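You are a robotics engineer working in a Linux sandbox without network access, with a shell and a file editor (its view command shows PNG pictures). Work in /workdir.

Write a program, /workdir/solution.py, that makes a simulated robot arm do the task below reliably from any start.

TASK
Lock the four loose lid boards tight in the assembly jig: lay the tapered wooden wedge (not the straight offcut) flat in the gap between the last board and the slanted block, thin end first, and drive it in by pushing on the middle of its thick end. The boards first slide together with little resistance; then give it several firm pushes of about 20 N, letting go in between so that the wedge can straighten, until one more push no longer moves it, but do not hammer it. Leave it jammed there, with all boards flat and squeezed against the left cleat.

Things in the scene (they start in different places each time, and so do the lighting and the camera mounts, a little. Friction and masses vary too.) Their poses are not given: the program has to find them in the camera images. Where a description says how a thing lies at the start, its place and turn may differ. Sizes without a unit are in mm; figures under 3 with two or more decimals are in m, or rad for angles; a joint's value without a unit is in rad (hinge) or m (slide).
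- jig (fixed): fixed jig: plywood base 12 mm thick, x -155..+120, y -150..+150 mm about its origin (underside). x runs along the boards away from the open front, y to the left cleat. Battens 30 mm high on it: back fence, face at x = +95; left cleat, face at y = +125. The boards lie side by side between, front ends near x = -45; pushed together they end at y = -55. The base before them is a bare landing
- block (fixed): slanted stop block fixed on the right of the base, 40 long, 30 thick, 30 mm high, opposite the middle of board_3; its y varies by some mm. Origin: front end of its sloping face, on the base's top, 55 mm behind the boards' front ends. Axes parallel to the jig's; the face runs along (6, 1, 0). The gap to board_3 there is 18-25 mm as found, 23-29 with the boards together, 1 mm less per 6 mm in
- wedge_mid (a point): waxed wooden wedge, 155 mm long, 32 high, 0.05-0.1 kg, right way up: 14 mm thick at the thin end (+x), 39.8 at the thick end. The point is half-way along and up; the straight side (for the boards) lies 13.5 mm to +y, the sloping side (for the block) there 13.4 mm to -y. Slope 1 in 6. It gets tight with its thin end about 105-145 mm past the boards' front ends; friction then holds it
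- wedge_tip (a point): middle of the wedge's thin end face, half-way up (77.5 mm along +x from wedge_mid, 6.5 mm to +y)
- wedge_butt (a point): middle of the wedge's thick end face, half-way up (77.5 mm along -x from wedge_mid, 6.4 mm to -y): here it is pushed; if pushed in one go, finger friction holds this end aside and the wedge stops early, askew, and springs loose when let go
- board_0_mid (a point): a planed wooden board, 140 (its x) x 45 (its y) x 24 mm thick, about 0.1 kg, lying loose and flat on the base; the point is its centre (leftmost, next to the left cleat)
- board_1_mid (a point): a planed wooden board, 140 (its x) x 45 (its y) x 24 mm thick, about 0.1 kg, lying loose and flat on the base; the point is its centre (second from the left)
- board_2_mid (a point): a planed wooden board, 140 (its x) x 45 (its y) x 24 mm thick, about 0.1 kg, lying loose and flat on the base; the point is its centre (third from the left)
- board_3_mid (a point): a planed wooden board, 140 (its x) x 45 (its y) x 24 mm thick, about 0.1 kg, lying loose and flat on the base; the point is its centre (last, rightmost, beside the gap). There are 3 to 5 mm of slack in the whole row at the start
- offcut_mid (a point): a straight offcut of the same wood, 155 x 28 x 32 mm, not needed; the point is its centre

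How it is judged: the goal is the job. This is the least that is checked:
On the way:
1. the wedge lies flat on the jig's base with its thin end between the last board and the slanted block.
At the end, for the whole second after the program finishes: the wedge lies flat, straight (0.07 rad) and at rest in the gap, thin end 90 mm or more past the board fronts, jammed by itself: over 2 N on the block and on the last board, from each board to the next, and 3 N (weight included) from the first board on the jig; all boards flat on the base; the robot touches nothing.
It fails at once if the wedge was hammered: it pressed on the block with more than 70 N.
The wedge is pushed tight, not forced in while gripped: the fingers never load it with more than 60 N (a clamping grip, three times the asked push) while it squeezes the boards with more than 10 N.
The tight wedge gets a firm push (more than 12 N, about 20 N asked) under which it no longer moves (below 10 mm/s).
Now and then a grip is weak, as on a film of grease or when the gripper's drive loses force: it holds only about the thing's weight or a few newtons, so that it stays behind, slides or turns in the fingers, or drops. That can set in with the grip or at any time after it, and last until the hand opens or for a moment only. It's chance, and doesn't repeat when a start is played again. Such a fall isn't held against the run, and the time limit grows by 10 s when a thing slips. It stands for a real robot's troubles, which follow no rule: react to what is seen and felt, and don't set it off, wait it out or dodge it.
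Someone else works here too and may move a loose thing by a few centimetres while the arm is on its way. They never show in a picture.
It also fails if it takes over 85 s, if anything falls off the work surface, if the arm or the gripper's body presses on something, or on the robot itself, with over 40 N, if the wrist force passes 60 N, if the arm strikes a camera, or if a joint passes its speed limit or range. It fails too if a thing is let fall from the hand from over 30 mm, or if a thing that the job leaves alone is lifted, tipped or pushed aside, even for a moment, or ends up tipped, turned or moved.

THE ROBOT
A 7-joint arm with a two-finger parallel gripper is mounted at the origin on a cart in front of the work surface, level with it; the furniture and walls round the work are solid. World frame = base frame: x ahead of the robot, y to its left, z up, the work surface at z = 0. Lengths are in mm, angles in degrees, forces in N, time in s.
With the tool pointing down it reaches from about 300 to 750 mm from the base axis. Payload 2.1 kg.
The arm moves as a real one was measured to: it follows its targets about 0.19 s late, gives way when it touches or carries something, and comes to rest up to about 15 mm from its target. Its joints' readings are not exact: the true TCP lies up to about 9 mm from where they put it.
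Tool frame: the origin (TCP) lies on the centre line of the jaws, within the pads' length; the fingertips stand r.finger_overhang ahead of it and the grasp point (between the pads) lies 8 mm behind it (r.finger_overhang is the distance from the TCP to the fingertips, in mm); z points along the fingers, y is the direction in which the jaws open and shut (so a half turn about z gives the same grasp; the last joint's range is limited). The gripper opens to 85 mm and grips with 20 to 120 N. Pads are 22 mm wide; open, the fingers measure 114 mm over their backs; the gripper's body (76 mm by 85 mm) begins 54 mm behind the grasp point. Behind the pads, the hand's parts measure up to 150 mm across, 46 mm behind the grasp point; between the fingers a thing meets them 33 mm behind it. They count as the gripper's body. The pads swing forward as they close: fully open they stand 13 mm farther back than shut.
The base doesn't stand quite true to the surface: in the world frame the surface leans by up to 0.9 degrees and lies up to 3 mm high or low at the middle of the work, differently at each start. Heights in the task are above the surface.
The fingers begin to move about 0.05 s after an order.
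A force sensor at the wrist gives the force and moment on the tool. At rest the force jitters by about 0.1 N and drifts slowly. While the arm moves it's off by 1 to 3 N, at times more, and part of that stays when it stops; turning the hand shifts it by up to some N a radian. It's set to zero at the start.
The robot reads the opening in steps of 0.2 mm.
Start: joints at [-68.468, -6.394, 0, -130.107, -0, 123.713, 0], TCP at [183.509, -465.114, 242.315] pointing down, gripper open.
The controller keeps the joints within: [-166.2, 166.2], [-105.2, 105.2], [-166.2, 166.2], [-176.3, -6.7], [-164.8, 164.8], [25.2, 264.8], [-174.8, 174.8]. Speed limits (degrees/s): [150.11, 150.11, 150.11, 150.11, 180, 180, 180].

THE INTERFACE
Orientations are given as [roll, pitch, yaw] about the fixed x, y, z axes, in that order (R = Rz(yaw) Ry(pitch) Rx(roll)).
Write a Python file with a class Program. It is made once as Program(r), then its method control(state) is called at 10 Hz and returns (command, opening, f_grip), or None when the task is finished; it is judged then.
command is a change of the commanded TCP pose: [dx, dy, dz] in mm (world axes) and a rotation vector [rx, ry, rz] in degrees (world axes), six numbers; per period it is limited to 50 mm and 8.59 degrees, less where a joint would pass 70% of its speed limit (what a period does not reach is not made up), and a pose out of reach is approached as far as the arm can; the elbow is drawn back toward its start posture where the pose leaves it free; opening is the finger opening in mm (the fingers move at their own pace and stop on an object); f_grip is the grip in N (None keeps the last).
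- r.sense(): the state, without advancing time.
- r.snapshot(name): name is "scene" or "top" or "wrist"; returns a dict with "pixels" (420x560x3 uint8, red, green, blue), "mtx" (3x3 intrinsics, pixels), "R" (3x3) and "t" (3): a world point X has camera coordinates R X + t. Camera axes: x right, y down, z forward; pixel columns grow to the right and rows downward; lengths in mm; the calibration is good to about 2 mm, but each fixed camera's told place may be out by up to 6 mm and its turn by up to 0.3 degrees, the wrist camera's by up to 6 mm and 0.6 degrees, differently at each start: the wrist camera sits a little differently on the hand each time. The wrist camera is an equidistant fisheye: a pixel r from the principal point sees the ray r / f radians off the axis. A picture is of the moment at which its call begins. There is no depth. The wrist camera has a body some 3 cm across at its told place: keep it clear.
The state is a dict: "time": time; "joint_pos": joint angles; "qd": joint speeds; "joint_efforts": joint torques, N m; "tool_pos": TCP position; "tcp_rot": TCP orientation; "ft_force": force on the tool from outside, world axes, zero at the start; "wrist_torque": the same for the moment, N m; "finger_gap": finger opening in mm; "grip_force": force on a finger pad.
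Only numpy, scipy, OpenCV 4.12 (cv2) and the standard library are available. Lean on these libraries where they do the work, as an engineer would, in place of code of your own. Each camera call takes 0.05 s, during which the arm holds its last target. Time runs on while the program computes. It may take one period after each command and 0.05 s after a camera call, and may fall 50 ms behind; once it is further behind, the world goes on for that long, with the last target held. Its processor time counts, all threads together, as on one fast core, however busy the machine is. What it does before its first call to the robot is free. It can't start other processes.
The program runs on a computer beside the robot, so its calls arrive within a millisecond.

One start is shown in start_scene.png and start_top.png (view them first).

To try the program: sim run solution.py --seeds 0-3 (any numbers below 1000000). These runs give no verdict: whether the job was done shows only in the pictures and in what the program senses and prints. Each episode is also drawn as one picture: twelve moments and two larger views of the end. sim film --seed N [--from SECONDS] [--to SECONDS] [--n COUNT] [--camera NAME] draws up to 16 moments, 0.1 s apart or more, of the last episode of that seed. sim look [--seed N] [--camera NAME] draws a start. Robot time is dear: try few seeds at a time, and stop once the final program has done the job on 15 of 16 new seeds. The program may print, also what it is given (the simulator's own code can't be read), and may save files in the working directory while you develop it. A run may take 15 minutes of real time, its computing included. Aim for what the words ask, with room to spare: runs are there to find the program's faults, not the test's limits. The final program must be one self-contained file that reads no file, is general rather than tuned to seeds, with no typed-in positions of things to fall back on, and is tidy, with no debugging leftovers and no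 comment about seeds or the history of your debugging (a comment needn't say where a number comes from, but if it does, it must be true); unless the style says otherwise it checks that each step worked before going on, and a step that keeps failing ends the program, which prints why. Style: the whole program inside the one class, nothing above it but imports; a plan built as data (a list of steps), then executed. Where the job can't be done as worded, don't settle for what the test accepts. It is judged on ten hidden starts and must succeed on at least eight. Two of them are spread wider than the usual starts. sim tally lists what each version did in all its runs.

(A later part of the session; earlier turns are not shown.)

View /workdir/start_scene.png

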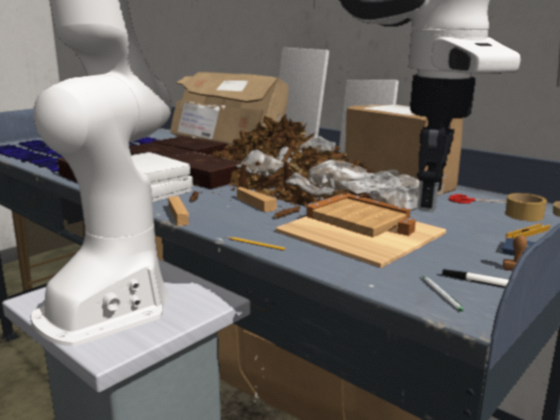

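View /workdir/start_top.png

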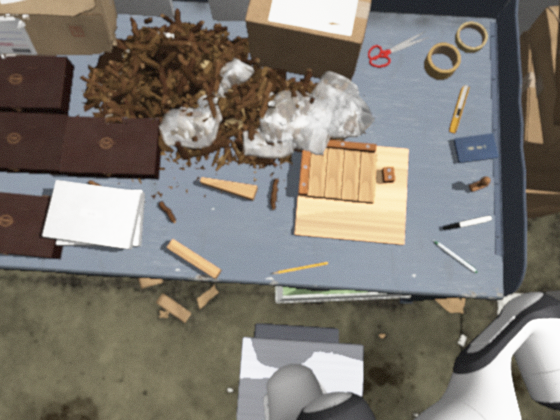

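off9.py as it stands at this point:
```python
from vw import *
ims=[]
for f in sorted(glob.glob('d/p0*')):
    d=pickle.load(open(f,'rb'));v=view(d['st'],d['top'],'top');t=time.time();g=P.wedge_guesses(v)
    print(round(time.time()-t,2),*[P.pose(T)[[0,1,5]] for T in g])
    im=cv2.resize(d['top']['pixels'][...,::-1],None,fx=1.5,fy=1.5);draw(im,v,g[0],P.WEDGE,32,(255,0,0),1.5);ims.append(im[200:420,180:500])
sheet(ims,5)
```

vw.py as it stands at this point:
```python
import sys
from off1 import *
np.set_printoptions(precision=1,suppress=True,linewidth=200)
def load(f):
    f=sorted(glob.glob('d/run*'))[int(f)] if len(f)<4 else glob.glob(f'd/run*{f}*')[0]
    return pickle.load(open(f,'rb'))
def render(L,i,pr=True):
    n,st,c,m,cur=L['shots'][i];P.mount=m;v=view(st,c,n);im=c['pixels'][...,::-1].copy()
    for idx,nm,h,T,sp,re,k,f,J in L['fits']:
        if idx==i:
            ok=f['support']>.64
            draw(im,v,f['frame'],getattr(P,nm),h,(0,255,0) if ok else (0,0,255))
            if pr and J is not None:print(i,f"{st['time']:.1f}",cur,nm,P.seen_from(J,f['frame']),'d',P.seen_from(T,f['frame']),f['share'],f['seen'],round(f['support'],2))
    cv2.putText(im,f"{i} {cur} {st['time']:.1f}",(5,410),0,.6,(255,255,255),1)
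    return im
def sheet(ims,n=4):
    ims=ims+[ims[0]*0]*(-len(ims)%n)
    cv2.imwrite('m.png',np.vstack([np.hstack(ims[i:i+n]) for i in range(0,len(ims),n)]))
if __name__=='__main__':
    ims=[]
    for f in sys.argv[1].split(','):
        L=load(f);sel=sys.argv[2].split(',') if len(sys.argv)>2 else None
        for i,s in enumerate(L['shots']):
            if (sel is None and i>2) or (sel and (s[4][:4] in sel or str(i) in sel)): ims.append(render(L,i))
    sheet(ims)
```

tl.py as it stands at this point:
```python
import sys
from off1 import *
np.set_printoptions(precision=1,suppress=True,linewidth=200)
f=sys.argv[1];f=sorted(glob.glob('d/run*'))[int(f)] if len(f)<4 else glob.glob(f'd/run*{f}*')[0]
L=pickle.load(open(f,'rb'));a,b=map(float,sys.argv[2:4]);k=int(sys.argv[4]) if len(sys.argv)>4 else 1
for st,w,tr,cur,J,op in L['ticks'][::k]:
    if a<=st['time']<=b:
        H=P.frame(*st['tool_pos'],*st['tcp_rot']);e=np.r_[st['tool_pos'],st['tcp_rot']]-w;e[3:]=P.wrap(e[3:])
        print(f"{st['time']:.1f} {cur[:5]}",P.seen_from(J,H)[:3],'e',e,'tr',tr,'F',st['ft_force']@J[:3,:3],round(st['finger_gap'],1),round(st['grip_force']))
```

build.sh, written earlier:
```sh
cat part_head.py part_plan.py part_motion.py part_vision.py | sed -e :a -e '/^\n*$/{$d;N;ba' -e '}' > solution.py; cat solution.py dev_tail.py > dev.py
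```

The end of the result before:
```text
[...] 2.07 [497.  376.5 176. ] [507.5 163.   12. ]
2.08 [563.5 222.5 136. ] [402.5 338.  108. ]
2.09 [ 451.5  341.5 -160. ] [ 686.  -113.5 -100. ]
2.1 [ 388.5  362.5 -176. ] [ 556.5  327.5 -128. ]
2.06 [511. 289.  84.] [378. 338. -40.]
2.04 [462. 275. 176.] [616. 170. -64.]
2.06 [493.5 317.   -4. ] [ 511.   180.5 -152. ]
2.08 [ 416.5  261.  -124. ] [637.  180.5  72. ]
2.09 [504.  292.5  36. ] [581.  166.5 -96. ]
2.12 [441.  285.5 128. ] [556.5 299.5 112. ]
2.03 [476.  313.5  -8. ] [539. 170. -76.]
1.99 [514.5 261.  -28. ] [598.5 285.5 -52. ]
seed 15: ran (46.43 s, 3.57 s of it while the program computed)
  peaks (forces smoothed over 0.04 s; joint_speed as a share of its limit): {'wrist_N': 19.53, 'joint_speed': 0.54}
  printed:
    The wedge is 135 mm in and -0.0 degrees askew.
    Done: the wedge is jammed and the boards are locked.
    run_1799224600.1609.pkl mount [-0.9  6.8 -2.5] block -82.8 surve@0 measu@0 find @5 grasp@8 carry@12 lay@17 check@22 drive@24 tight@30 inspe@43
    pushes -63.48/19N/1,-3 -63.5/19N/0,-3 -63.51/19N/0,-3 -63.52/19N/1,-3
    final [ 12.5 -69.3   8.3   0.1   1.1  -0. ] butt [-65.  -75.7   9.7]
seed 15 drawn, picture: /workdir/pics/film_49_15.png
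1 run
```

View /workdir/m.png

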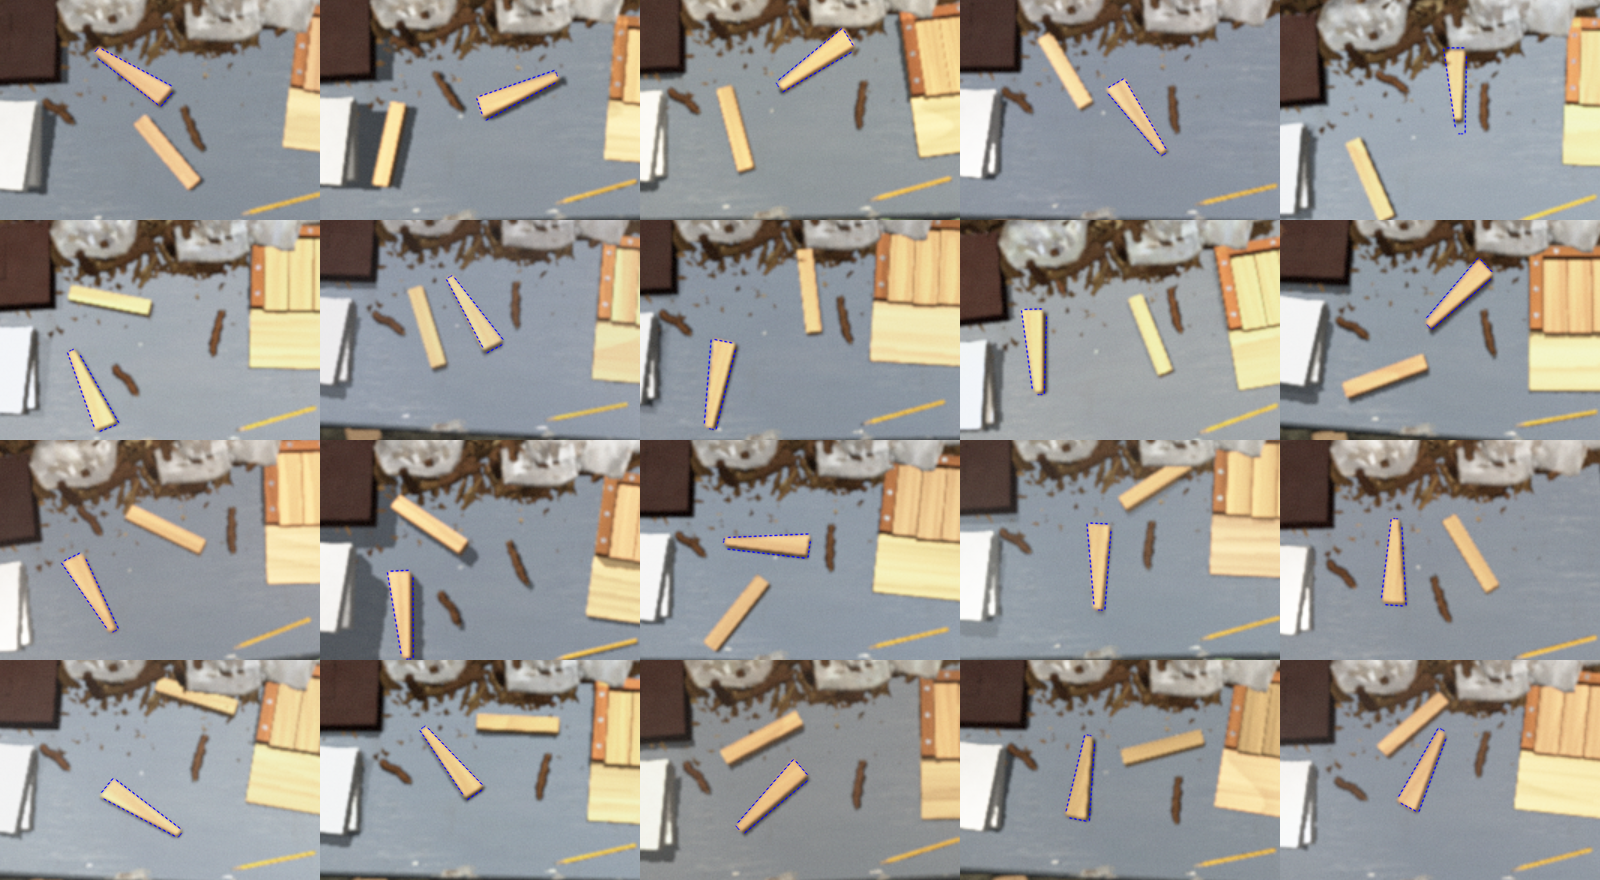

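```bash
cd /workdir; sed -i 's/24.0, 3.5)/24.0, 3.75)/' part_plan.py; sh build.sh; python3 off9.py | cut -c1-30 | tr '\n' ';'; sim run dev.py --seeds 100-107 | grep -v "picture\|final"
```

```text
2.03 [583.8 296.2  52. ] [ 696;1.96 [535.  157.5 -76. ] [441.;1.89 [572.5 195.  120. ] [448.;1.89 [ 478.8  195.  -148. ] [5;1.91 [561.2 187.5 176. ] [580.;1.87 [407.5 360.   20. ] [572.;1.87 [516.2 243.8  32. ] [478.;1.86 [396.2 352.5 168. ] [ 441;1.9 [497.5 378.8 176. ] [ 508.;1.93 [561.2 221.2 136. ] [400.;1.9 [ 448.8  341.2 -160. ] [55;2.02 [ 388.8  363.8 -176. ] [ ;2.0 [512.5 288.8  84. ] [377.5;1.94 [460.  273.8 176. ] [617.;1.92 [493.8 318.8  -4. ] [ 508;1.96 [ 415.   258.8 -124. ] [6;1.93 [505.  292.5  36. ] [580.;1.92 [441.2 288.8 128. ] [553.;1.94 [475. 315.  -8.] [538.8 1;1.98 [512.5 262.5 -28. ] [598.;seed 100: ran (47.01 s, 3.06 s of it while the program computed)
  peaks (forces smoothed over 0.04 s; joint_speed as a share of its limit): {'wrist_N': 19.46, 'joint_speed': 0.51}
  printed:
    The wedge is 140 mm in and 1.1 degrees askew.
    Done: the wedge is jammed and the boards are locked.
    run_1799224698.0436.pkl mount [3.7 2.  0.5] block -80.4 surve@0 measu@0 find @5 grasp@7 carry@11 lay@16 check@22 drive@24 tight@31 inspe@44
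    pushes -58.82/19N/1,-3 -58.85/19N/1,-3 -58.85/19N/1,-3 -58.81/19N/0,-3
seed 101: ran (45.47 s, 3.12 s of it while the program computed)
  peaks (forces smoothed over 0.04 s; joint_speed as a share of its limit): {'wrist_N': 19.9, 'joint_speed': 0.48}
  printed:
    The wedge is 112 mm in and -0.1 degrees askew.
    Done: the wedge is jammed and the boards are locked.
    run_1799224698.1606.pkl mount [ 2.5  0.8 -0.7] block -78.9 surve@0 measu@0 find @5 grasp@7 carry@11 lay@15 check@21 drive@22 tight@28 inspe@42
    pushes -86.82/19N/0,-3 -86.81/19N/1,-2 -86.78/19N/1,-3 -86.77/20N/1,-2
seed 102: ran (44.32 s, 3.17 s of it while the program computed)
  peaks (forces smoothed over 0.04 s; joint_speed as a share of its limit): {'wrist_N': 19.68, 'joint_speed': 0.4}; upsets: ['wedge was moved 26 mm at 6.0 s']
  printed:
    The wedge is 126 mm in and 0.2 degrees askew.
    Done: the wedge is jammed and the boards are locked.
    run_1799224698.1816.pkl mount [-1.9  2.2  6.3] block -81.4 surve@0 measu@0 find @5 grasp@7 carry@11 lay@15 check@21 drive@22 tight@29 inspe@41
    pushes -72.47/19N/0,-3 -72.46/19N/1,-3 -72.48/19N/0,-3 -72.45/19N/0,-3
seed 103: ran (44.77 s, 3.12 s of it while the program computed)
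  peaks (forces smoothed over 0.04 s; joint_speed as a share of its limit): {'wrist_N': 19.83, 'joint_speed': 0.52}; upsets: ['wedge was moved 18 mm at 6.6 s']
  printed:
    The wedge is 138 mm in and -0.3 degrees askew.
    Done: the wedge is jammed and the boards are locked.
    run_1799224698.1600.pkl mount [ 2.5 -1.2  1.5] block -83.2 surve@0 measu@0 find @5 grasp@8 carry@11 lay@16 check@21 drive@22 tight@29 inspe@41
    pushes -62.0/19N/-1,-3 -61.99/19N/-0,-3 -62.01/19N/-0,-3 -62.02/19N/-0,-3
seed 104: ran (43.38 s, 3.13 s of it while the program computed)
  peaks (forces smoothed over 0.04 s; joint_speed as a share of its limit): {'wrist_N': 19.42, 'joint_speed': 0.5}
  printed:
    The wedge is 117 mm in and 0.1 degrees askew.
    Done: the wedge is jammed and the boards are locked.
    run_1799224735.6649.pkl mount [ 2.9  3.  -0.9] block -79.6 surve@0 measu@0 find @5 grasp@7 carry@11 lay@15 check@20 drive@21 tight@28 inspe@40
    pushes -81.37/19N/0,-3 -81.4/19N/0,-3 -81.38/19N/0,-3 -81.38/19N/0,-3
seed 105: ran (46.72 s, 3.27 s of it while the program computed)
  peaks (forces smoothed over 0.04 s; joint_speed as a share of its limit): {'wrist_N': 19.67, 'joint_speed': 0.44}; upsets: ['wedge was moved 29 mm at 6.3 s']
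  printed:
    The wedge is 135 mm in and -0.4 degrees askew.
    Done: the wedge is jammed and the boards are locked.
    run_1799224737.1226.pkl mount [-1.1 -3.8  0.5] block -82.6 surve@0 measu@0 find @5 grasp@7 carry@11 lay@15 check@20 drive@22 tight@29 inspe@43
    pushes -64.95/19N/0,-3 -64.97/19N/1,-3 -64.96/19N/1,-3 -64.97/19N/0,-3
seed 106: ran (44.83 s, 3.08 s of it while the program computed)
  peaks (forces smoothed over 0.04 s; joint_speed as a share of its limit): {'wrist_N': 19.58, 'joint_speed': 0.34}
  printed:
    The wedge is 136 mm in and -0.0 degrees askew.
    Done: the wedge is jammed and the boards are locked.
    run_1799224737.1523.pkl mount [-0.5  0.6 -1.1] block -82.8 surve@0 measu@0 find @5 grasp@7 carry@11 lay@16 check@21 drive@23 tight@29 inspe@41
    pushes -63.22/19N/0,-3 -63.08/19N/-0,-3 -63.06/19N/0,-3 -63.06/19N/0,-3
seed 107: ran (45.97 s, 3.22 s of it while the program computed)
  peaks (forces smoothed over 0.04 s; joint_speed as a share of its limit): {'wrist_N': 19.7, 'joint_speed': 0.4}
  printed:
    The wedge is 138 mm in and 0.2 degrees askew.
    Done: the wedge is jammed and the boards are locked.
    run_1799224747.8323.pkl mount [ 0.3 -0.2  3.5] block -83.1 surve@0 measu@0 find @5 grasp@8 carry@12 lay@17 check@22 drive@24 tight@31 inspe@43
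    pushes -60.99/19N/-0,-3 -61.01/19N/0,-3 -61.01/19N/0,-3 -61.0/19N/0,-3
8 run
```

```bash
cd /workdir; python3 vw.py 698.0436 meas,chec,insp; python3 - <<'E'
from vw import *
L=load('698.0436');a=render(L,3,False);b=L['shots'][-1][2]['pixels'][...,::-1];c=render(L,len(L['shots'])-1,False)
cv2.imwrite('m.png',np.hstack([cv2.resize(x[60:400,120:520],None,fx=2.4,fy=2.4,interpolation=cv2.INTER_CUBIC) for x in(a,c)]))
E
```

View /workdir/m.png

```text
3 5.0 measure jig BASE [ 5.   1.6 -4.4 -0.6  0.2 -0. ] d [-1.3  2.9 -2.8 -0.7  0.2  1. ] [1. 1. 1. 1.] [ 8. 30. 21.  6.] 1.0
3 5.0 measure jig BLOCK [ 10.5 -80.4  12.1   0.   -0.    0. ] d [ 0.5  0.6  0.1  0.  -0.   0. ] [1. 1. 1. 1.] [4. 3. 4. 3.] 1.0
13 23.5 check laid BASE [ 0.7 -2.6  0.1 -0.  -0.  -0.2] d [ 0.7 -2.6  0.1 -0.  -0.  -0.2] [1. 1. 1. 1.] [ 8. 30. 28.  6.] 1.0
13 23.5 check laid WEDGE [-50.7 -75.3  11.4  -0.1   0.5  -0.4] d [ 0.6  0.1 -0.8 -0.   0.5 -0.3] [1.  0.8 0.9 1. ] [22.  6. 22.  2.] 0.92
14 45.7 inspect BASE [ 0.9 -3.2 -0.5 -0.   0.  -0.2] d [ 0.9 -3.2 -0.5 -0.   0.  -0.2] [1.  1.  0.9 1. ] [ 8.  6. 24.  5.] 0.93
14 45.7 inspect WEDGE [ 18.2 -68.7  11.4  -0.1   0.1   0.9] d [-0.4  3.1 -0.1 -0.1  0.1  1.1] [1. 1. 1. 1.] [22.  6. 22.  2.] 1.0
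```

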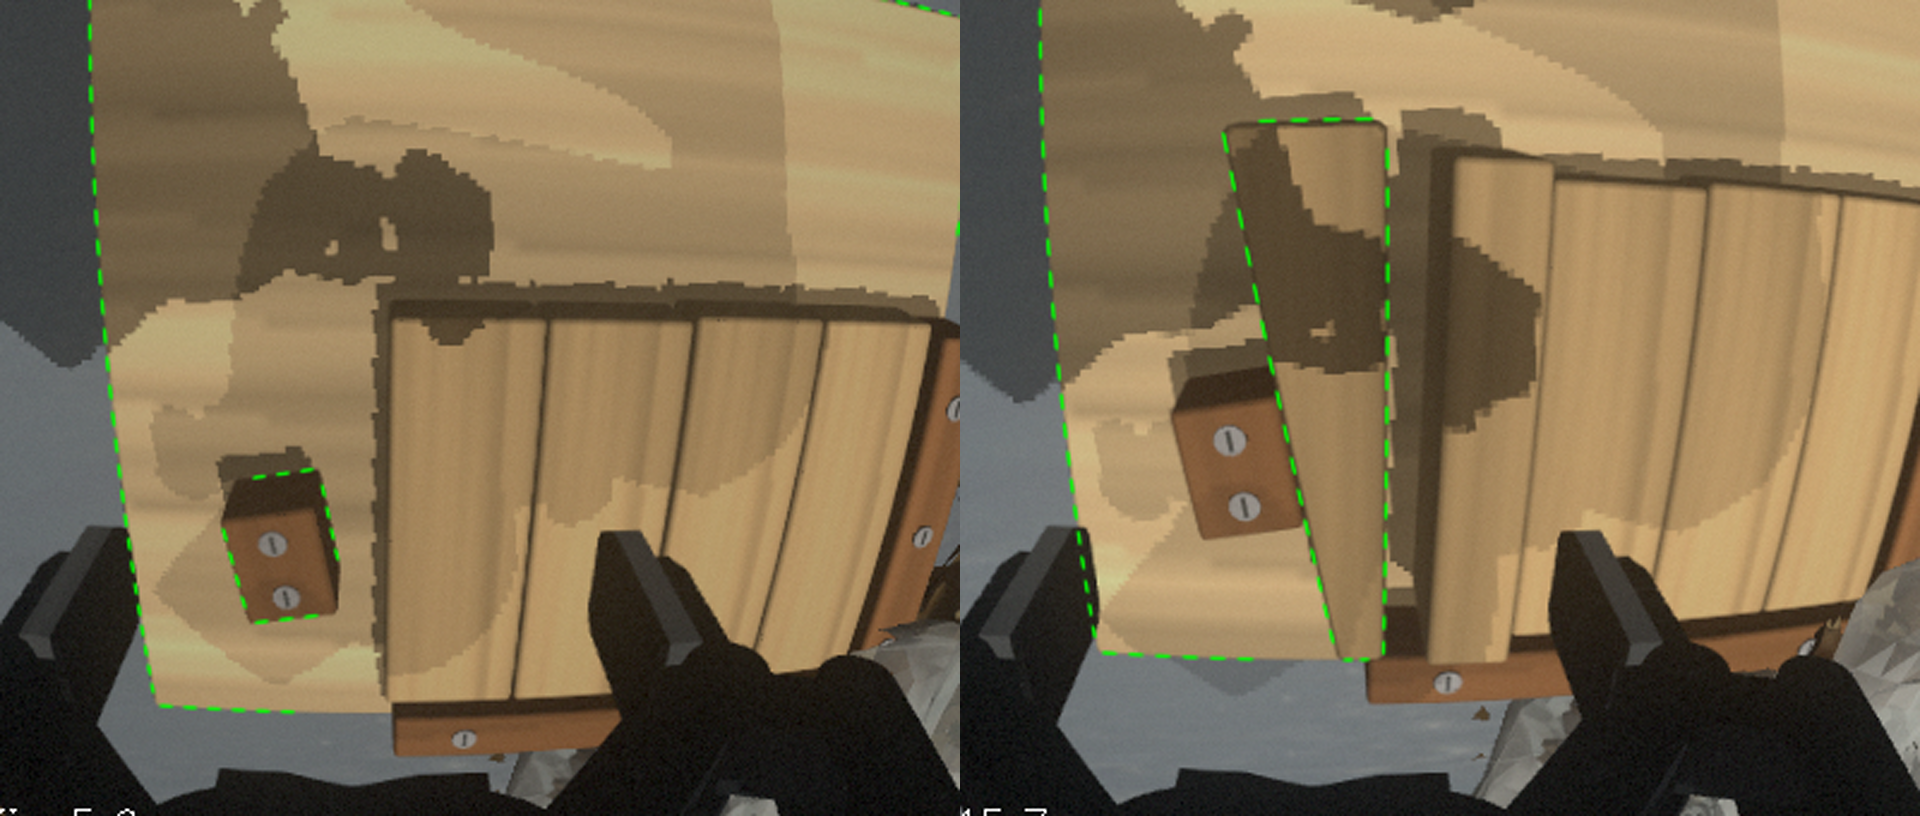

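```bash
cd /workdir; python3 tl.py 698.0436 23 35 1 | cut -c1-170; python3 vw.py 698.0436 lay,chec >/dev/null; sim film --seed 100 --from 27 --to 34.5 --n 16 --camera scene
```

View /workdir/m.png

```text
23.0 check [-42.5 -75.   88. ] e [-26.   -0.3 -26.8  -0.   -0.1   3.3] tr [ 2.1  0.4  7.1 -0.5 -0.  -0.2] F [-4.7  0.5  1.7] 85.1 2
23.1 check [-35.7 -74.7 100.5] e [-19.2  -0.6 -14.4  -0.    0.1   2.2] tr [ 3.2  0.6  7.5 -0.5 -0.  -0.3] F [-4.9 -0.4  3.7] 85.1 3
23.2 check [-27.2 -74.3 112.3] e [-10.7  -1.1  -2.7  -0.1  -0.1   1.3] tr [ 4.6  0.8  7.4 -0.5 -0.  -0.5] F [-2.8  0.   2.5] 85.1 2
23.3 check [-20.4 -73.9 119.8] e [-3.8 -1.4  4.9 -0.2 -0.5  0.7] tr [ 5.4  1.1  6.3 -0.5  0.1 -0.7] F [-0.8  0.   2.3] 85.1 1
23.4 check [-17.3 -73.2 123. ] e [-0.6 -1.1  8.  -0.2 -0.7  0.3] tr [ 5.5  1.4  4.8 -0.5  0.3 -0.7] F [-1.8 -0.3  2.8] 85.1 1
23.5 drive [-16.8 -72.7 123.5] e [ 5.8 -0.9 10.  -0.2 -0.2  0.1] tr [ 5.6  1.5  3.3 -0.3  0.6 -0.7] F [-2.2 -0.1  2.3] 85.1 2
23.7 drive [-18.6 -72.2 122.8] e [15.8 -1.  12.3 -0.1  1.2 -0.1] tr [ 5.9  1.5  2.  -0.3  0.6 -0.7] F [-8.2 -1.6  9.6] 79.5 7
23.8 drive [-21.9 -71.6 123. ] e [30.2 -1.2 17.   0.   3.3 -0.1] tr [ 6.3  1.3  0.9 -0.3  0.6 -0.7] F [-8.9 -0.9 11. ] 65.8 7
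23.9 drive [-26.4 -71.7 121.1] e [43.4 -1.9 19.5  0.1  5.  -0.2] tr [ 6.3  1.2  0.  -0.3  0.4 -0.7] F [-3.7 -0.1  5.8] 51.1 4
24.0 drive [-34.1 -72.  113.7] e [53.2 -2.6 16.8  0.   6.1 -0.5] tr [ 5.8  1.2 -0.4 -0.3  0.2 -0.7] F [-1.9  1.7  2.9] 35.6 2
24.1 drive [-43.7 -73.  102.9] e [61.2 -3.7 10.5 -0.3  6.1 -0.8] tr [ 4.6  1.3 -0.2 -0.3  0.1 -0.6] F [ 2.   1.  -0.1] 19.7 0
24.2 drive [-56.4 -74.3  92. ] e [66.  -4.7  4.1 -0.5  5.9 -0.9] tr [ 3.1  1.9  0.5 -0.2 -0.1 -0.5] F [ 1.8 -0.7 -0.1] 4.1 0
24.3 drive [-72.7 -75.6  83.7] e [67.2 -5.4  0.3 -0.4  5.8 -0.9] tr [ 1.6  2.1  1.5 -0.2 -0.3 -0.4] F [1.2 0.5 1. ] 0.0 0
24.4 drive [-91.3 -77.1  78.6] e [60.3 -5.6 -1.7 -0.3  5.2 -1. ] tr [ 0.1  2.4  2.6 -0.1 -0.4 -0.2] F [ 1.  -0.5  0.4] 0.0 0
24.5 drive [-111.   -78.5   75.6] e [46.5 -5.  -3.1 -0.   4.  -1. ] tr [-1.4  2.7  3.7 -0.1 -0.6 -0. ] F [0.3 0.2 0.1] 0.0 0
24.6 drive [-130.2  -79.1   73.7] e [27.3 -3.4 -4.8  0.1  2.5 -0.9] tr [-2.9  3.   4.8 -0.2 -0.7  0.1] F [-0.8  0.5 -0.7] 0.0 0
24.7 drive [-145.8  -78.9   73.1] e [11.8 -1.4 -5.4  0.2  1.5 -0.7] tr [-4.3  3.2  5.9 -0.2 -0.9  0.2] F [-1.2  0.4 -0.6] 0.0 0
24.8 drive [-155.6  -78.    74. ] e [ 2.2  0.6 -1.   0.2  1.  -0.5] tr [-4.8  3.1  6.9 -0.4 -1.1  0.3] F [ 0.7  0.8 -0.3] 0.0 0
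24.9 drive [-159.7  -77.    76.2] e [-1.7  2.2  8.2  0.2  0.6 -0.3] tr [-4.4  2.7  7.3 -0.4 -1.2  0.4] F [ 0.1  0.5 -0.1] 0.0 0
25.0 drive [-160.7  -76.4   77.9] e [-2.6  3.  16.9  0.1  0.1 -0.2] tr [-4.   2.2  7.3 -0.4 -1.3  0.4] F [0.5 0.5 0.6] 0.0 0
25.1 drive [-161.2  -76.1   77.4] e [-3.   3.4 23.4  0.  -0.3 -0.1] tr [-3.6  1.8  6.7 -0.4 -1.2  0.4] F [0.4 0.1 0.3] 0.0 0
25.2 drive [-162.2  -75.8   75.2] e [-3.9  3.9 28.2  0.  -0.6 -0. ] tr [-3.   1.3  5.3 -0.4 -1.2  0.4] F [0.3 0.7 1.2] 0.0 0
25.3 drive [-162.9  -75.4   70.5] e [-4.5  4.4 30.5  0.1 -0.7  0. ] tr [-2.3  0.7  3.8 -0.4 -1.   0.4] F [0.3 0.3 0.7] 0.0 0
25.4 drive [-163.7  -75.    63.5] e [-5.4  4.9 27.   0.  -0.8  0.1] tr [-1.6  0.   2.3 -0.4 -0.8  0.4] F [0.3 0.2 0.6] 0.0 0
25.5 drive [-165.5  -74.7   54.9] e [-7.1  5.2 18.4 -0.1 -0.6  0.1] tr [-0.5 -0.8  0.8 -0.4 -0.7  0.4] F [ 0.6  0.4 -0.2] 0.0 0
25.6 drive [-166.9  -74.8   46.4] e [-8.6  5.2  9.9 -0.1 -0.3  0.2] tr [ 1.  -2.3 -0.6 -0.4 -0.7  0.4] F [0.7 0.6 0.9] 0.0 0
25.7 drive [-166.8  -75.5   40.2] e [-8.6  4.5  3.7 -0.1 -0.   0.2] tr [ 2.5 -3.3 -1.4 -0.4 -0.7  0.3] F [-0.2  1.2 -0.1] 0.0 0
25.8 drive [-165.1  -76.5   36.9] e [-7.1  3.2  0.4 -0.1  0.1  0. ] tr [ 4.  -4.  -1.5 -0.4 -0.7  0.3] F [-0.   0.5 -0.4] 0.0 0
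25.9 drive [-162.8  -77.7   35.7] e [-4.9  1.7 -0.8 -0.   0.1 -0.1] tr [ 5.1 -4.4 -1.3 -0.4 -0.7  0.3] F [ 0.   0.6 -0.2] 0.0 0
26.0 drive [-160.4  -78.8   35.6] e [-2.7  0.3 -0.9 -0.  -0.  -0.2] tr [ 5.7 -4.4 -1.1 -0.4 -0.7  0.4] F [ 0.3  0.3 -0.1] 0.0 0
26.1 drive [-158.5  -79.6   35.8] e [-4.4 -0.5 -0.6  0.  -0.1 -0.3] tr [ 5.9 -4.3 -1.  -0.4 -0.7  0.4] F [ 0.6  0.5 -0. ] 0.0 0
26.2 drive [-157.2  -79.9   36.1] e [-6.6 -0.9 -0.3  0.  -0.2 -0.3] tr [ 5.8 -4.1 -0.9 -0.4 -0.6  0.5] F [0.  0.5 0.1] 0.0 0
26.3 drive [-155.5  -80.1   36.5] e [-8.4 -1.2  0.1 -0.  -0.3 -0.1] tr [ 5.7 -3.8 -0.9 -0.3 -0.6  0.5] F [-0.2  0.2  0.1] 0.0 0
26.4 drive [-152.7  -80.3   37.1] e [-9.1 -1.6  0.7 -0.2 -0.5  0.3] tr [ 5.6 -3.5 -1.  -0.3 -0.5  0.5] F [ 0.3  0.8 -0.4] 0.0 0
26.5 drive [-149.3  -80.5   37.4] e [-9.1 -2.   1.  -0.3 -0.6  0.6] tr [ 5.6 -3.1 -1.2 -0.3 -0.4  0.4] F [ 0.1  0.4 -0.5] 0.0 0
26.6 drive [-145.7  -80.5   37.5] e [-9.  -2.3  1.1 -0.4 -0.7  0.7] tr [ 5.5 -2.7 -1.9 -0.2 -0.2  0.2] F [0.2 0.3 0.2] 0.0 0
26.7 drive [-142.2  -80.5   37.4] e [-9.  -2.6  1.  -0.4 -0.8  0.7] tr [ 5.5 -2.2 -2.  -0.1 -0.1  0. ] F [-0.1  0.9  0.1] 0.0 0
26.8 drive [-138.8  -80.3   37. ] e [-9.  -2.7  0.6 -0.5 -0.9  0.6] tr [ 5.4 -1.6 -2.1  0.1  0.  -0.1] F [0.2 1.6 1. ] 0.0 0
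26.9 drive [-135.1  -79.6   36.5] e [-8.8 -2.3  0.1 -0.4 -0.9  0.4] tr [ 5.3 -1.2 -2.2  0.2  0.2 -0.2] F [0.1 0.6 0.3] 0.0 0
27.0 drive [-131.7  -78.3   36. ] e [-8.7 -1.3 -0.4 -0.3 -0.9  0.3] tr [ 5.2 -0.9 -2.1  0.2  0.4 -0.2] F [0.2 0.4 0.1] 0.0 0
27.1 drive [-128.2  -77.2   35.7] e [-8.5 -0.5 -0.7 -0.2 -0.7  0.2] tr [ 5.1 -0.8 -1.9  0.2  0.5 -0.2] F [0.1 0.8 0.4] 0.0 0
27.2 drive [-124.7  -76.5   35.8] e [-8.4 -0.1 -0.7 -0.  -0.6  0.1] tr [ 4.9 -0.7 -1.3  0.3  0.6 -0.3] F [ 0.1  0.4 -0. ] 0.0 0
27.3 drive [-121.3  -75.9   35.8] e [-8.5  0.2 -0.6  0.  -0.5  0. ] tr [ 4.8 -0.7 -0.7  0.2  0.7 -0.3] F [-0.4  0.1  0.2] 0.0 0
27.4 drive [-118.   -75.5   36. ] e [-8.6  0.4 -0.5  0.1 -0.4  0. ] tr [ 4.6 -0.7 -0.6  0.2  0.7 -0.3] F [-0.3  0.8  0.1] 0.0 0
27.5 drive [-114.6  -75.1   36.3] e [-6.6  0.6 -0.1  0.1 -0.3 -0. ] tr [ 4.5 -0.8 -0.6  0.2  0.8 -0.3] F [-0.1  0.   0. ] 0.0 0
27.6 drive [-111.3  -74.8   36.8] e [-4.6  0.7  0.3  0.1 -0.2 -0. ] tr [ 4.4 -0.8 -0.6  0.2  0.8 -0.3] F [0.2 0.5 0. ] 0.0 0
27.7 drive [-108.4  -74.5   37. ] e [-3.1  0.7  0.6  0.2 -0.2 -0. ] tr [ 4.3 -0.9 -0.8  0.   0.9 -0.2] F [0.2 0.6 0.1] 0.0 0
27.8 drive [-106.5  -74.5   37. ] e [-2.5  0.7  0.5  0.1 -0.1 -0. ] tr [ 4.  -0.9 -0.8 -0.   0.9 -0.2] F [-0.2  0.4  0.6] 0.0 0
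27.9 drive [-105.1  -74.8   36.8] e [-2.6  0.4  0.4  0.1 -0.1 -0. ] tr [ 3.8 -0.9 -0.9 -0.   0.9 -0.2] F [-0.3  0.3  0.4] 0.0 0
28.0 drive [-104.   -74.9   36.7] e [-2.8  0.3  0.3  0.  -0.1 -0. ] tr [ 3.6 -0.9 -1.  -0.   0.9 -0.2] F [-0.3  0.2  0.4] 0.0 0
28.1 drive [-102.8  -74.9   36.6] e [-3.1  0.4  0.1 -0.  -0.  -0. ] tr [ 3.5 -0.9 -1.  -0.   0.9 -0.2] F [-0.1 -0.2  0.3] 0.0 0
28.2 drive [-101.7  -74.8   36.6] e [-3.3  0.4  0.1 -0.  -0.  -0. ] tr [ 3.4 -0.9 -1.  -0.   0.9 -0.2] F [-0.2  0.2  0.2] 0.0 0
28.3 drive [-100.5  -74.9   36.5] e [-3.5  0.5  0.1 -0.  -0.  -0. ] tr [ 3.4 -0.9 -1.   0.   0.9 -0.2] F [-0.1  0.2  0.5] 0.0 0
28.4 drive [-99.3 -74.9  36.5] e [-3.6  0.4  0.1 -0.   0.  -0. ] tr [ 3.4 -0.9 -1.   0.   0.9 -0.2] F [0.2 0.3 0.5] 0.0 0
28.5 drive [-98.  -75.   36.5] e [-3.8  0.4  0.  -0.   0.  -0. ] tr [ 3.4 -0.9 -1.   0.   0.9 -0.2] F [-0.3  0.5  0.5] 0.0 0
28.6 drive [-96.7 -75.1  36.5] e [-3.8  0.3  0.  -0.   0.  -0. ] tr [ 3.4 -0.9 -1.   0.   0.9 -0.2] F [-0.2  0.5  0.3] 0.0 0
28.7 drive [-95.4 -75.1  36.5] e [-3.9  0.2  0.  -0.   0.  -0. ] tr [ 3.4 -0.8 -1.   0.   0.9 -0.2] F [-0.1  0.2  0.3] 0.0 0
28.8 drive [-94.  -75.2  36.5] e [-3.9  0.1  0.  -0.   0.  -0. ] tr [ 3.5 -0.7 -1.   0.   0.9 -0.2] F [0.1 0.6 0.1] 0.0 0
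28.9 drive [-92.6 -75.4  36.5] e [-4.   0.   0.  -0.1  0.  -0. ] tr [ 3.5 -0.7 -1.   0.1  0.9 -0.2] F [0.1 0.3 0.4] 0.0 0
29.0 drive [-91.3 -75.5  36.5] e [-4.  -0.1  0.  -0.1  0.  -0. ] tr [ 3.6 -0.6 -1.   0.1  0.9 -0.2] F [0.  0.3 0.6] 0.0 0
29.1 drive [-89.9 -75.6  36.4] e [-4.  -0.2 -0.  -0.1  0.  -0. ] tr [ 3.7 -0.4 -1.   0.1  0.9 -0.2] F [-0.2  0.3  0.2] 0.0 0
29.2 drive [-88.6 -75.7  36.4] e [-4.1 -0.3 -0.  -0.1  0.  -0. ] tr [ 3.7 -0.3 -1.   0.1  0.9 -0.2] F [0.  0.6 0. ] 0.0 0
29.3 drive [-87.2 -75.9  36.4] e [-4.1 -0.5 -0.  -0.1  0.  -0. ] tr [ 3.8 -0.1 -1.   0.1  0.9 -0.2] F [0.2 0.2 0.2] 0.0 0
29.4 drive [-85.8 -76.   36.4] e [-4.2 -0.6 -0.  -0.1  0.  -0. ] tr [ 3.9  0.1 -1.   0.1  0.9 -0.2] F [0.  0.6 0.2] 0.0 0
29.5 drive [-84.5 -76.1  36.4] e [-4.2 -0.7 -0.  -0.1  0.  -0. ] tr [ 4.   0.3 -1.   0.1  0.9 -0.2] F [-0.2  0.6  0.1] 0.0 0
29.6 drive [-83.2 -76.2  36.4] e [-4.3 -0.8 -0.  -0.1  0.  -0. ] tr [ 4.1  0.6 -1.   0.1  0.9 -0.2] F [-0.3  0.3  0.1] 0.0 0
29.7 drive [-81.8 -76.3  36.4] e [-4.3 -0.9 -0.  -0.1  0.  -0. ] tr [ 4.2  0.9 -1.   0.1  0.9 -0.2] F [-0.3  0.2  0.3] 0.0 0
29.8 drive [-80.4 -76.2  36.4] e [-4.2 -0.8 -0.1 -0.1  0.  -0. ] tr [ 4.3  1.6 -1.   0.2  0.9 -0.2] F [-0.1  0.1  0.6] 0.0 0
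29.9 drive [-78.9 -76.   36.4] e [-4.2 -0.6 -0.1 -0.   0.  -0. ] tr [ 4.4  2.3 -1.   0.2  0.9 -0.2] F [-0.3  0.2  0.3] 0.0 0
30.0 drive [-77.5 -75.7  36.4] e [-4.1 -0.3 -0.1 -0.   0.  -0. ] tr [ 4.5  2.5 -0.9  0.2  0.8 -0.2] F [-0.2  0.7 -0. ] 0.0 0
30.1 drive [-76.1 -75.2  36.4] e [-4.   0.2 -0.1 -0.   0.  -0. ] tr [ 4.5  2.5 -0.9  0.2  0.8 -0.2] F [-0.1  0.1  0.5] 0.0 0
30.2 drive [-74.7 -74.6  36.4] e [-3.9  0.7 -0.1 -0.   0.  -0. ] tr [ 4.6  2.4 -0.9  0.2  0.8 -0.2] F [-0.2  0.7  0.5] 0.0 0
30.3 drive [-73.3 -74.3  36.4] e [-3.8  1.1 -0.1 -0.   0.   0. ] tr [ 4.6  2.3 -0.9  0.2  0.8 -0.2] F [0.2 0.3 0.3] 0.0 0
30.4 drive [-72.9 -74.1  36.1] e [-4.8  1.4 -0.4  0.   0.1 -0. ] tr [ 4.8  2.1 -0.8  0.2  0.8 -0.2] F [-1.9  0.   1.3] -0.0 1
30.5 drive [-72.8 -73.9  36. ] e [-6.1  1.7 -0.4  0.1  0.3 -0. ] tr [ 5.8  1.9 -0.7  0.2  0.8 -0.1] F [-2.6 -0.6  1.5] -0.0 1
30.6 drive [-72.7 -73.7  36.1] e [-7.4  2.  -0.4  0.1  0.4 -0. ] tr [ 7.   1.6 -0.6  0.1  0.7 -0.1] F [-3.5 -0.5  1.5] -0.0 2
30.7 drive [-72.7 -73.5  36.1] e [-8.6  2.4 -0.4  0.2  0.5 -0.1] tr [ 8.   1.2 -0.6  0.1  0.6 -0.1] F [-4.5 -1.2  2.3] -0.0 3
30.8 drive [-72.6 -73.4  36.1] e [ 0.   0.   0.   0.2  0.6 -0.1] tr [ 8.   1.2 -0.6  0.1  0.6 -0.1] F [-5.9 -1.5  3. ] -0.0 3
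30.9 drive [-72.6 -73.4  36.1] e [ 3.6 -0.1 -0.1  0.2  0.8 -0.1] tr [ 8.   1.2 -0.6  0.1  0.6 -0.1] F [-6.4 -1.3  3.3] -0.0 3
31.0 drive [-72.6 -73.4  36.1] e [10.6 -0.1 -0.4  0.2  0.8 -0.1] tr [ 8.   1.2 -0.6  0.1  0.6 -0.1] F [-5.  -1.1  2.7] -0.0 3
31.1 drive [-72.8 -73.4  35.9] e [13.9 -0.1 -0.6  0.2  0.8 -0.1] tr [ 8.   1.2 -0.6  0.1  0.6 -0.1] F [-2.3 -0.2  1.5] -0.0 1
31.2 drive [-73.5 -73.2  35.5] e [13.3  0.1 -1.   0.3  0.9 -0.1] tr [ 8.   1.2 -0.6  0.1  0.6 -0.1] F [0.2 0.  0.7] 0.0 0
31.3 drive [-75.1 -72.8  34.5] e [11.7  0.7 -2.1  0.3  1.1 -0.1] tr [ 8.   1.2 -0.6  0.1  0.6 -0.1] F [0.2 0.3 0.2] 0.0 0
31.4 drive [-77.1 -72.6  33.3] e [ 9.8  1.1 -3.3  0.4  1.2 -0.1] tr [ 8.   1.2 -0.6  0.1  0.6 -0.1] F [ 0.7 -0.3  0.5] 0.0 0
31.5 tight [-78.  -72.7  32.7] e [ 6.4  1.4 -3.8  0.4  1.3 -0.2] tr [ 8.   1.2 -0.6  0.1  0.6 -0.1] F [0.  0.4 0.2] 0.0 0
31.6 tight [-78.1 -72.8  32.6] e [ 3.8  1.7 -3.9  0.4  1.3 -0.2] tr [ 8.   1.2 -0.6  0.1  0.6 -0.1] F [0.3 0.4 0.4] 0.0 0
31.7 tight [-78.1 -72.7  32.6] e [ 1.3  2.1 -3.9  0.4  1.3 -0.2] tr [ 8.   1.2 -0.6  0.1  0.6 -0.1] F [0.2 0.1 0.6] 0.0 0
31.8 tight [-78.  -72.3  32.6] e [-1.1  2.6 -3.9  0.4  1.3 -0.2] tr [ 8.   1.2 -0.6  0.1  0.6 -0.1] F [0.3 0.4 0.4] 0.0 0
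31.9 tight [-77.5 -72.1  32.9] e [-3.   3.1 -3.6  0.4  1.3 -0.1] tr [ 8.   1.2 -0.6  0.1  0.6 -0.1] F [0.1 0.3 0.1] 0.0 0
32.0 tight [-76.  -72.2  33.8] e [-4.   3.2 -2.7  0.3  1.1 -0. ] tr [ 8.   1.2 -0.6  0.1  0.6 -0.1] F [ 0.6 -0.2  0.1] 0.0 0
32.1 tight [-73.9 -72.5  35.2] e [-4.4  2.9 -1.3  0.3  0.9  0. ] tr [ 8.   1.2 -0.6  0.1  0.6 -0.1] F [ 0.1 -0.1 -0.1] 0.0 0
32.2 tight [-72.8 -72.7  35.7] e [-8.3  3.3 -0.7  0.2  0.9  0. ] tr [ 8.   1.2 -0.6  0.1  0.6 -0.1] F [-2.9 -0.2  0.5] 0.0 1
32.3 tight [-72.7 -72.7  35.5] e [-13.1   4.   -1.6   0.2   0.9   0. ] tr [ 8.   1.2 -0.6  0.1  0.6 -0.1] F [-4.8 -0.1  2.4] -0.0 2
32.4 tight [-72.5 -72.6  35.6] e [-17.9   4.8  -2.5   0.2   0.9   0. ] tr [ 8.   1.2 -0.6  0.1  0.6 -0.1] F [-7.4 -0.9  3.4] -0.0 4
32.5 tight [-72.3 -72.6  35.7] e [-22.6   5.8  -3.5   0.2   1.1  -0. ] tr [ 8.   1.2 -0.6  0.1  0.6 -0.1] F [-9.2 -1.5  3.6] -0.0 5
32.6 tight [-72.1 -72.7  35.8] e [-26.7   6.5  -4.7   0.4   1.5  -0.1] tr [ 8.   1.2 -0.6  0.1  0.6 -0.1] F [-11.4  -1.2   4.3] -0.0 6
32.7 tight [-72.  -72.8  35.9] e [-30.    6.9  -5.9   0.5   2.   -0.1] tr [ 8.   1.2 -0.6  0.1  0.6 -0.1] F [-13.1  -0.6   5. ] -0.0 7
32.8 tight [-71.8 -72.9  36. ] e [-32.3   7.2  -7.1   0.6   2.5  -0.1] tr [ 8.   1.2 -0.6  0.1  0.6 -0.1] F [-15.   -0.4   5.1] -0.0 8
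32.9 tight [-71.7 -73.   36.2] e [-34.1   7.5  -8.1   0.8   3.   -0.1] tr [ 8.   1.2 -0.6  0.1  0.6 -0.1] F [-16.1  -0.5   4.8] -0.0 8
33.0 tight [-71.6 -73.1  36.3] e [-35.4   7.7  -9.1   0.9   3.4  -0.1] tr [ 8.   1.2 -0.6  0.1  0.6 -0.1] F [-17.2  -0.6   5. ] -0.0 9
33.1 tight [-71.5 -73.3  36.3] e [-36.3   7.8 -10.1   0.9   3.7  -0.1] tr [ 8.   1.2 -0.6  0.1  0.6 -0.1] F [-17.9  -0.5   4.7] -0.0 9
33.2 tight [-71.4 -73.7  36.4] e [-37.2   7.7 -10.8   1.    3.9  -0.1] tr [ 8.   1.2 -0.6  0.1  0.6 -0.1] F [-18.2  -0.6   4.3] -0.0 9
33.3 tight [-71.3 -74.2  36.4] e [-37.9   7.5 -11.4   1.    4.1  -0.2] tr [ 8.   1.2 -0.6  0.1  0.6 -0.1] F [-18.3  -0.5   3.8] -0.0 9
33.4 tight [-71.2 -74.2  36.5] e [-38.7   7.7 -12.    1.    4.3  -0.1] tr [ 8.   1.2 -0.6  0.1  0.6 -0.1] F [-18.4  -0.7   3.7] -0.0 9
33.5 tight [-71.2 -74.2  36.5] e [-39.2   7.9 -12.5   1.1   4.4  -0.1] tr [ 8.   1.2 -0.6  0.1  0.6 -0.1] F [-18.7  -0.4   3.4] -0.0 9
33.6 tight [-71.2 -74.3  36.6] e [-34.7   7.1 -11.4   1.1   4.5  -0.1] tr [ 8.   1.2 -0.6  0.1  0.6 -0.1] F [-18.9  -0.3   3.3] -0.0 10
33.7 tight [-71.2 -74.3  36.6] e [-25.7   5.6  -9.3   1.1   4.6  -0.1] tr [ 8.   1.2 -0.6  0.1  0.6 -0.1] F [-18.8  -0.4   3.2] -0.0 10
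33.8 tight [-71.2 -74.3  36.5] e [-16.8   4.1  -7.3   1.1   4.6  -0.1] tr [ 8.   1.2 -0.6  0.1  0.6 -0.1] F [-18.6  -0.2   3.9] -0.0 9
33.9 tight [-71.5 -74.2  36.4] e [-8.1  2.7 -5.4  1.1  4.6 -0.1] tr [ 8.   1.2 -0.6  0.1  0.6 -0.1] F [-15.1  -0.4   4.9] -0.0 8
34.0 tight [-71.7 -74.3  36.1] e [ 0.7  1.2 -3.5  1.1  4.6 -0.1] tr [ 8.   1.2 -0.6  0.1  0.6 -0.1] F [-13.    0.7   6.6] -0.0 7
34.1 tight [-72.  -74.4  35.4] e [ 9.4 -0.3 -2.2  0.9  4.1 -0.1] tr [ 8.   1.2 -0.6  0.1  0.6 -0.1] F [-8.5  0.5  4.8] 0.0 4
34.2 tight [-72.3 -74.3  34.2] e [13.5 -1.  -2.3  0.6  3.3 -0.1] tr [ 8.   1.2 -0.6  0.1  0.6 -0.1] F [-3.7  0.1  2.8] 0.0 2
34.3 tight [-72.8 -74.   32.9] e [13.  -0.6 -3.6  0.3  2.5 -0.1] tr [ 8.   1.2 -0.6  0.1  0.6 -0.1] F [-0.3  0.8  0.3] 0.0 0
34.4 tight [-74.1 -73.5  31.5] e [11.8  0.  -5.1  0.1  1.9 -0.1] tr [ 8.   1.2 -0.6  0.1  0.6 -0.1] F [0.9 0.4 0.4] 0.0 0
34.5 tight [-76.  -73.2  30.1] e [ 9.9  0.5 -6.5  0.1  1.7 -0.1] tr [ 8.   1.2 -0.6  0.1  0.6 -0.1] F [-0.1  0.1  0.1] 0.0 0
34.6 tight [-76.8 -73.2  29.5] e [ 6.7  0.8 -7.   0.1  1.6 -0.2] tr [ 8.   1.2 -0.6  0.1  0.6 -0.1] F [0.2 0.6 0.3] 0.0 0
34.7 tight [-76.7 -73.4  29.6] e [ 4.2  0.9 -6.9  0.1  1.6 -0.2] tr [ 8.   1.2 -0.6  0.1  0.6 -0.1] F [0.2 0.3 0.1] 0.0 0
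34.8 tight [-76.6 -73.3  29.6] e [ 1.9  1.3 -6.9  0.1  1.6 -0.2] tr [ 8.   1.2 -0.6  0.1  0.6 -0.1] F [0.2 0.4 0.3] 0.0 0
34.9 tight [-76.5 -73.1  29.6] e [-0.5  1.8 -6.9  0.1  1.6 -0.1] tr [ 8.   1.2 -0.6  0.1  0.6 -0.1] F [0.1 0.  0.2] 0.0 0
35.0 tight [-76.  -72.9  30. ] e [-2.4  2.2 -6.5  0.1  1.5 -0.1] tr [ 8.   1.2 -0.6  0.1  0.6 -0.1] F [0.  0.4 0.4] 0.0 0
picture: /workdir/pics/part_0_100.png
```

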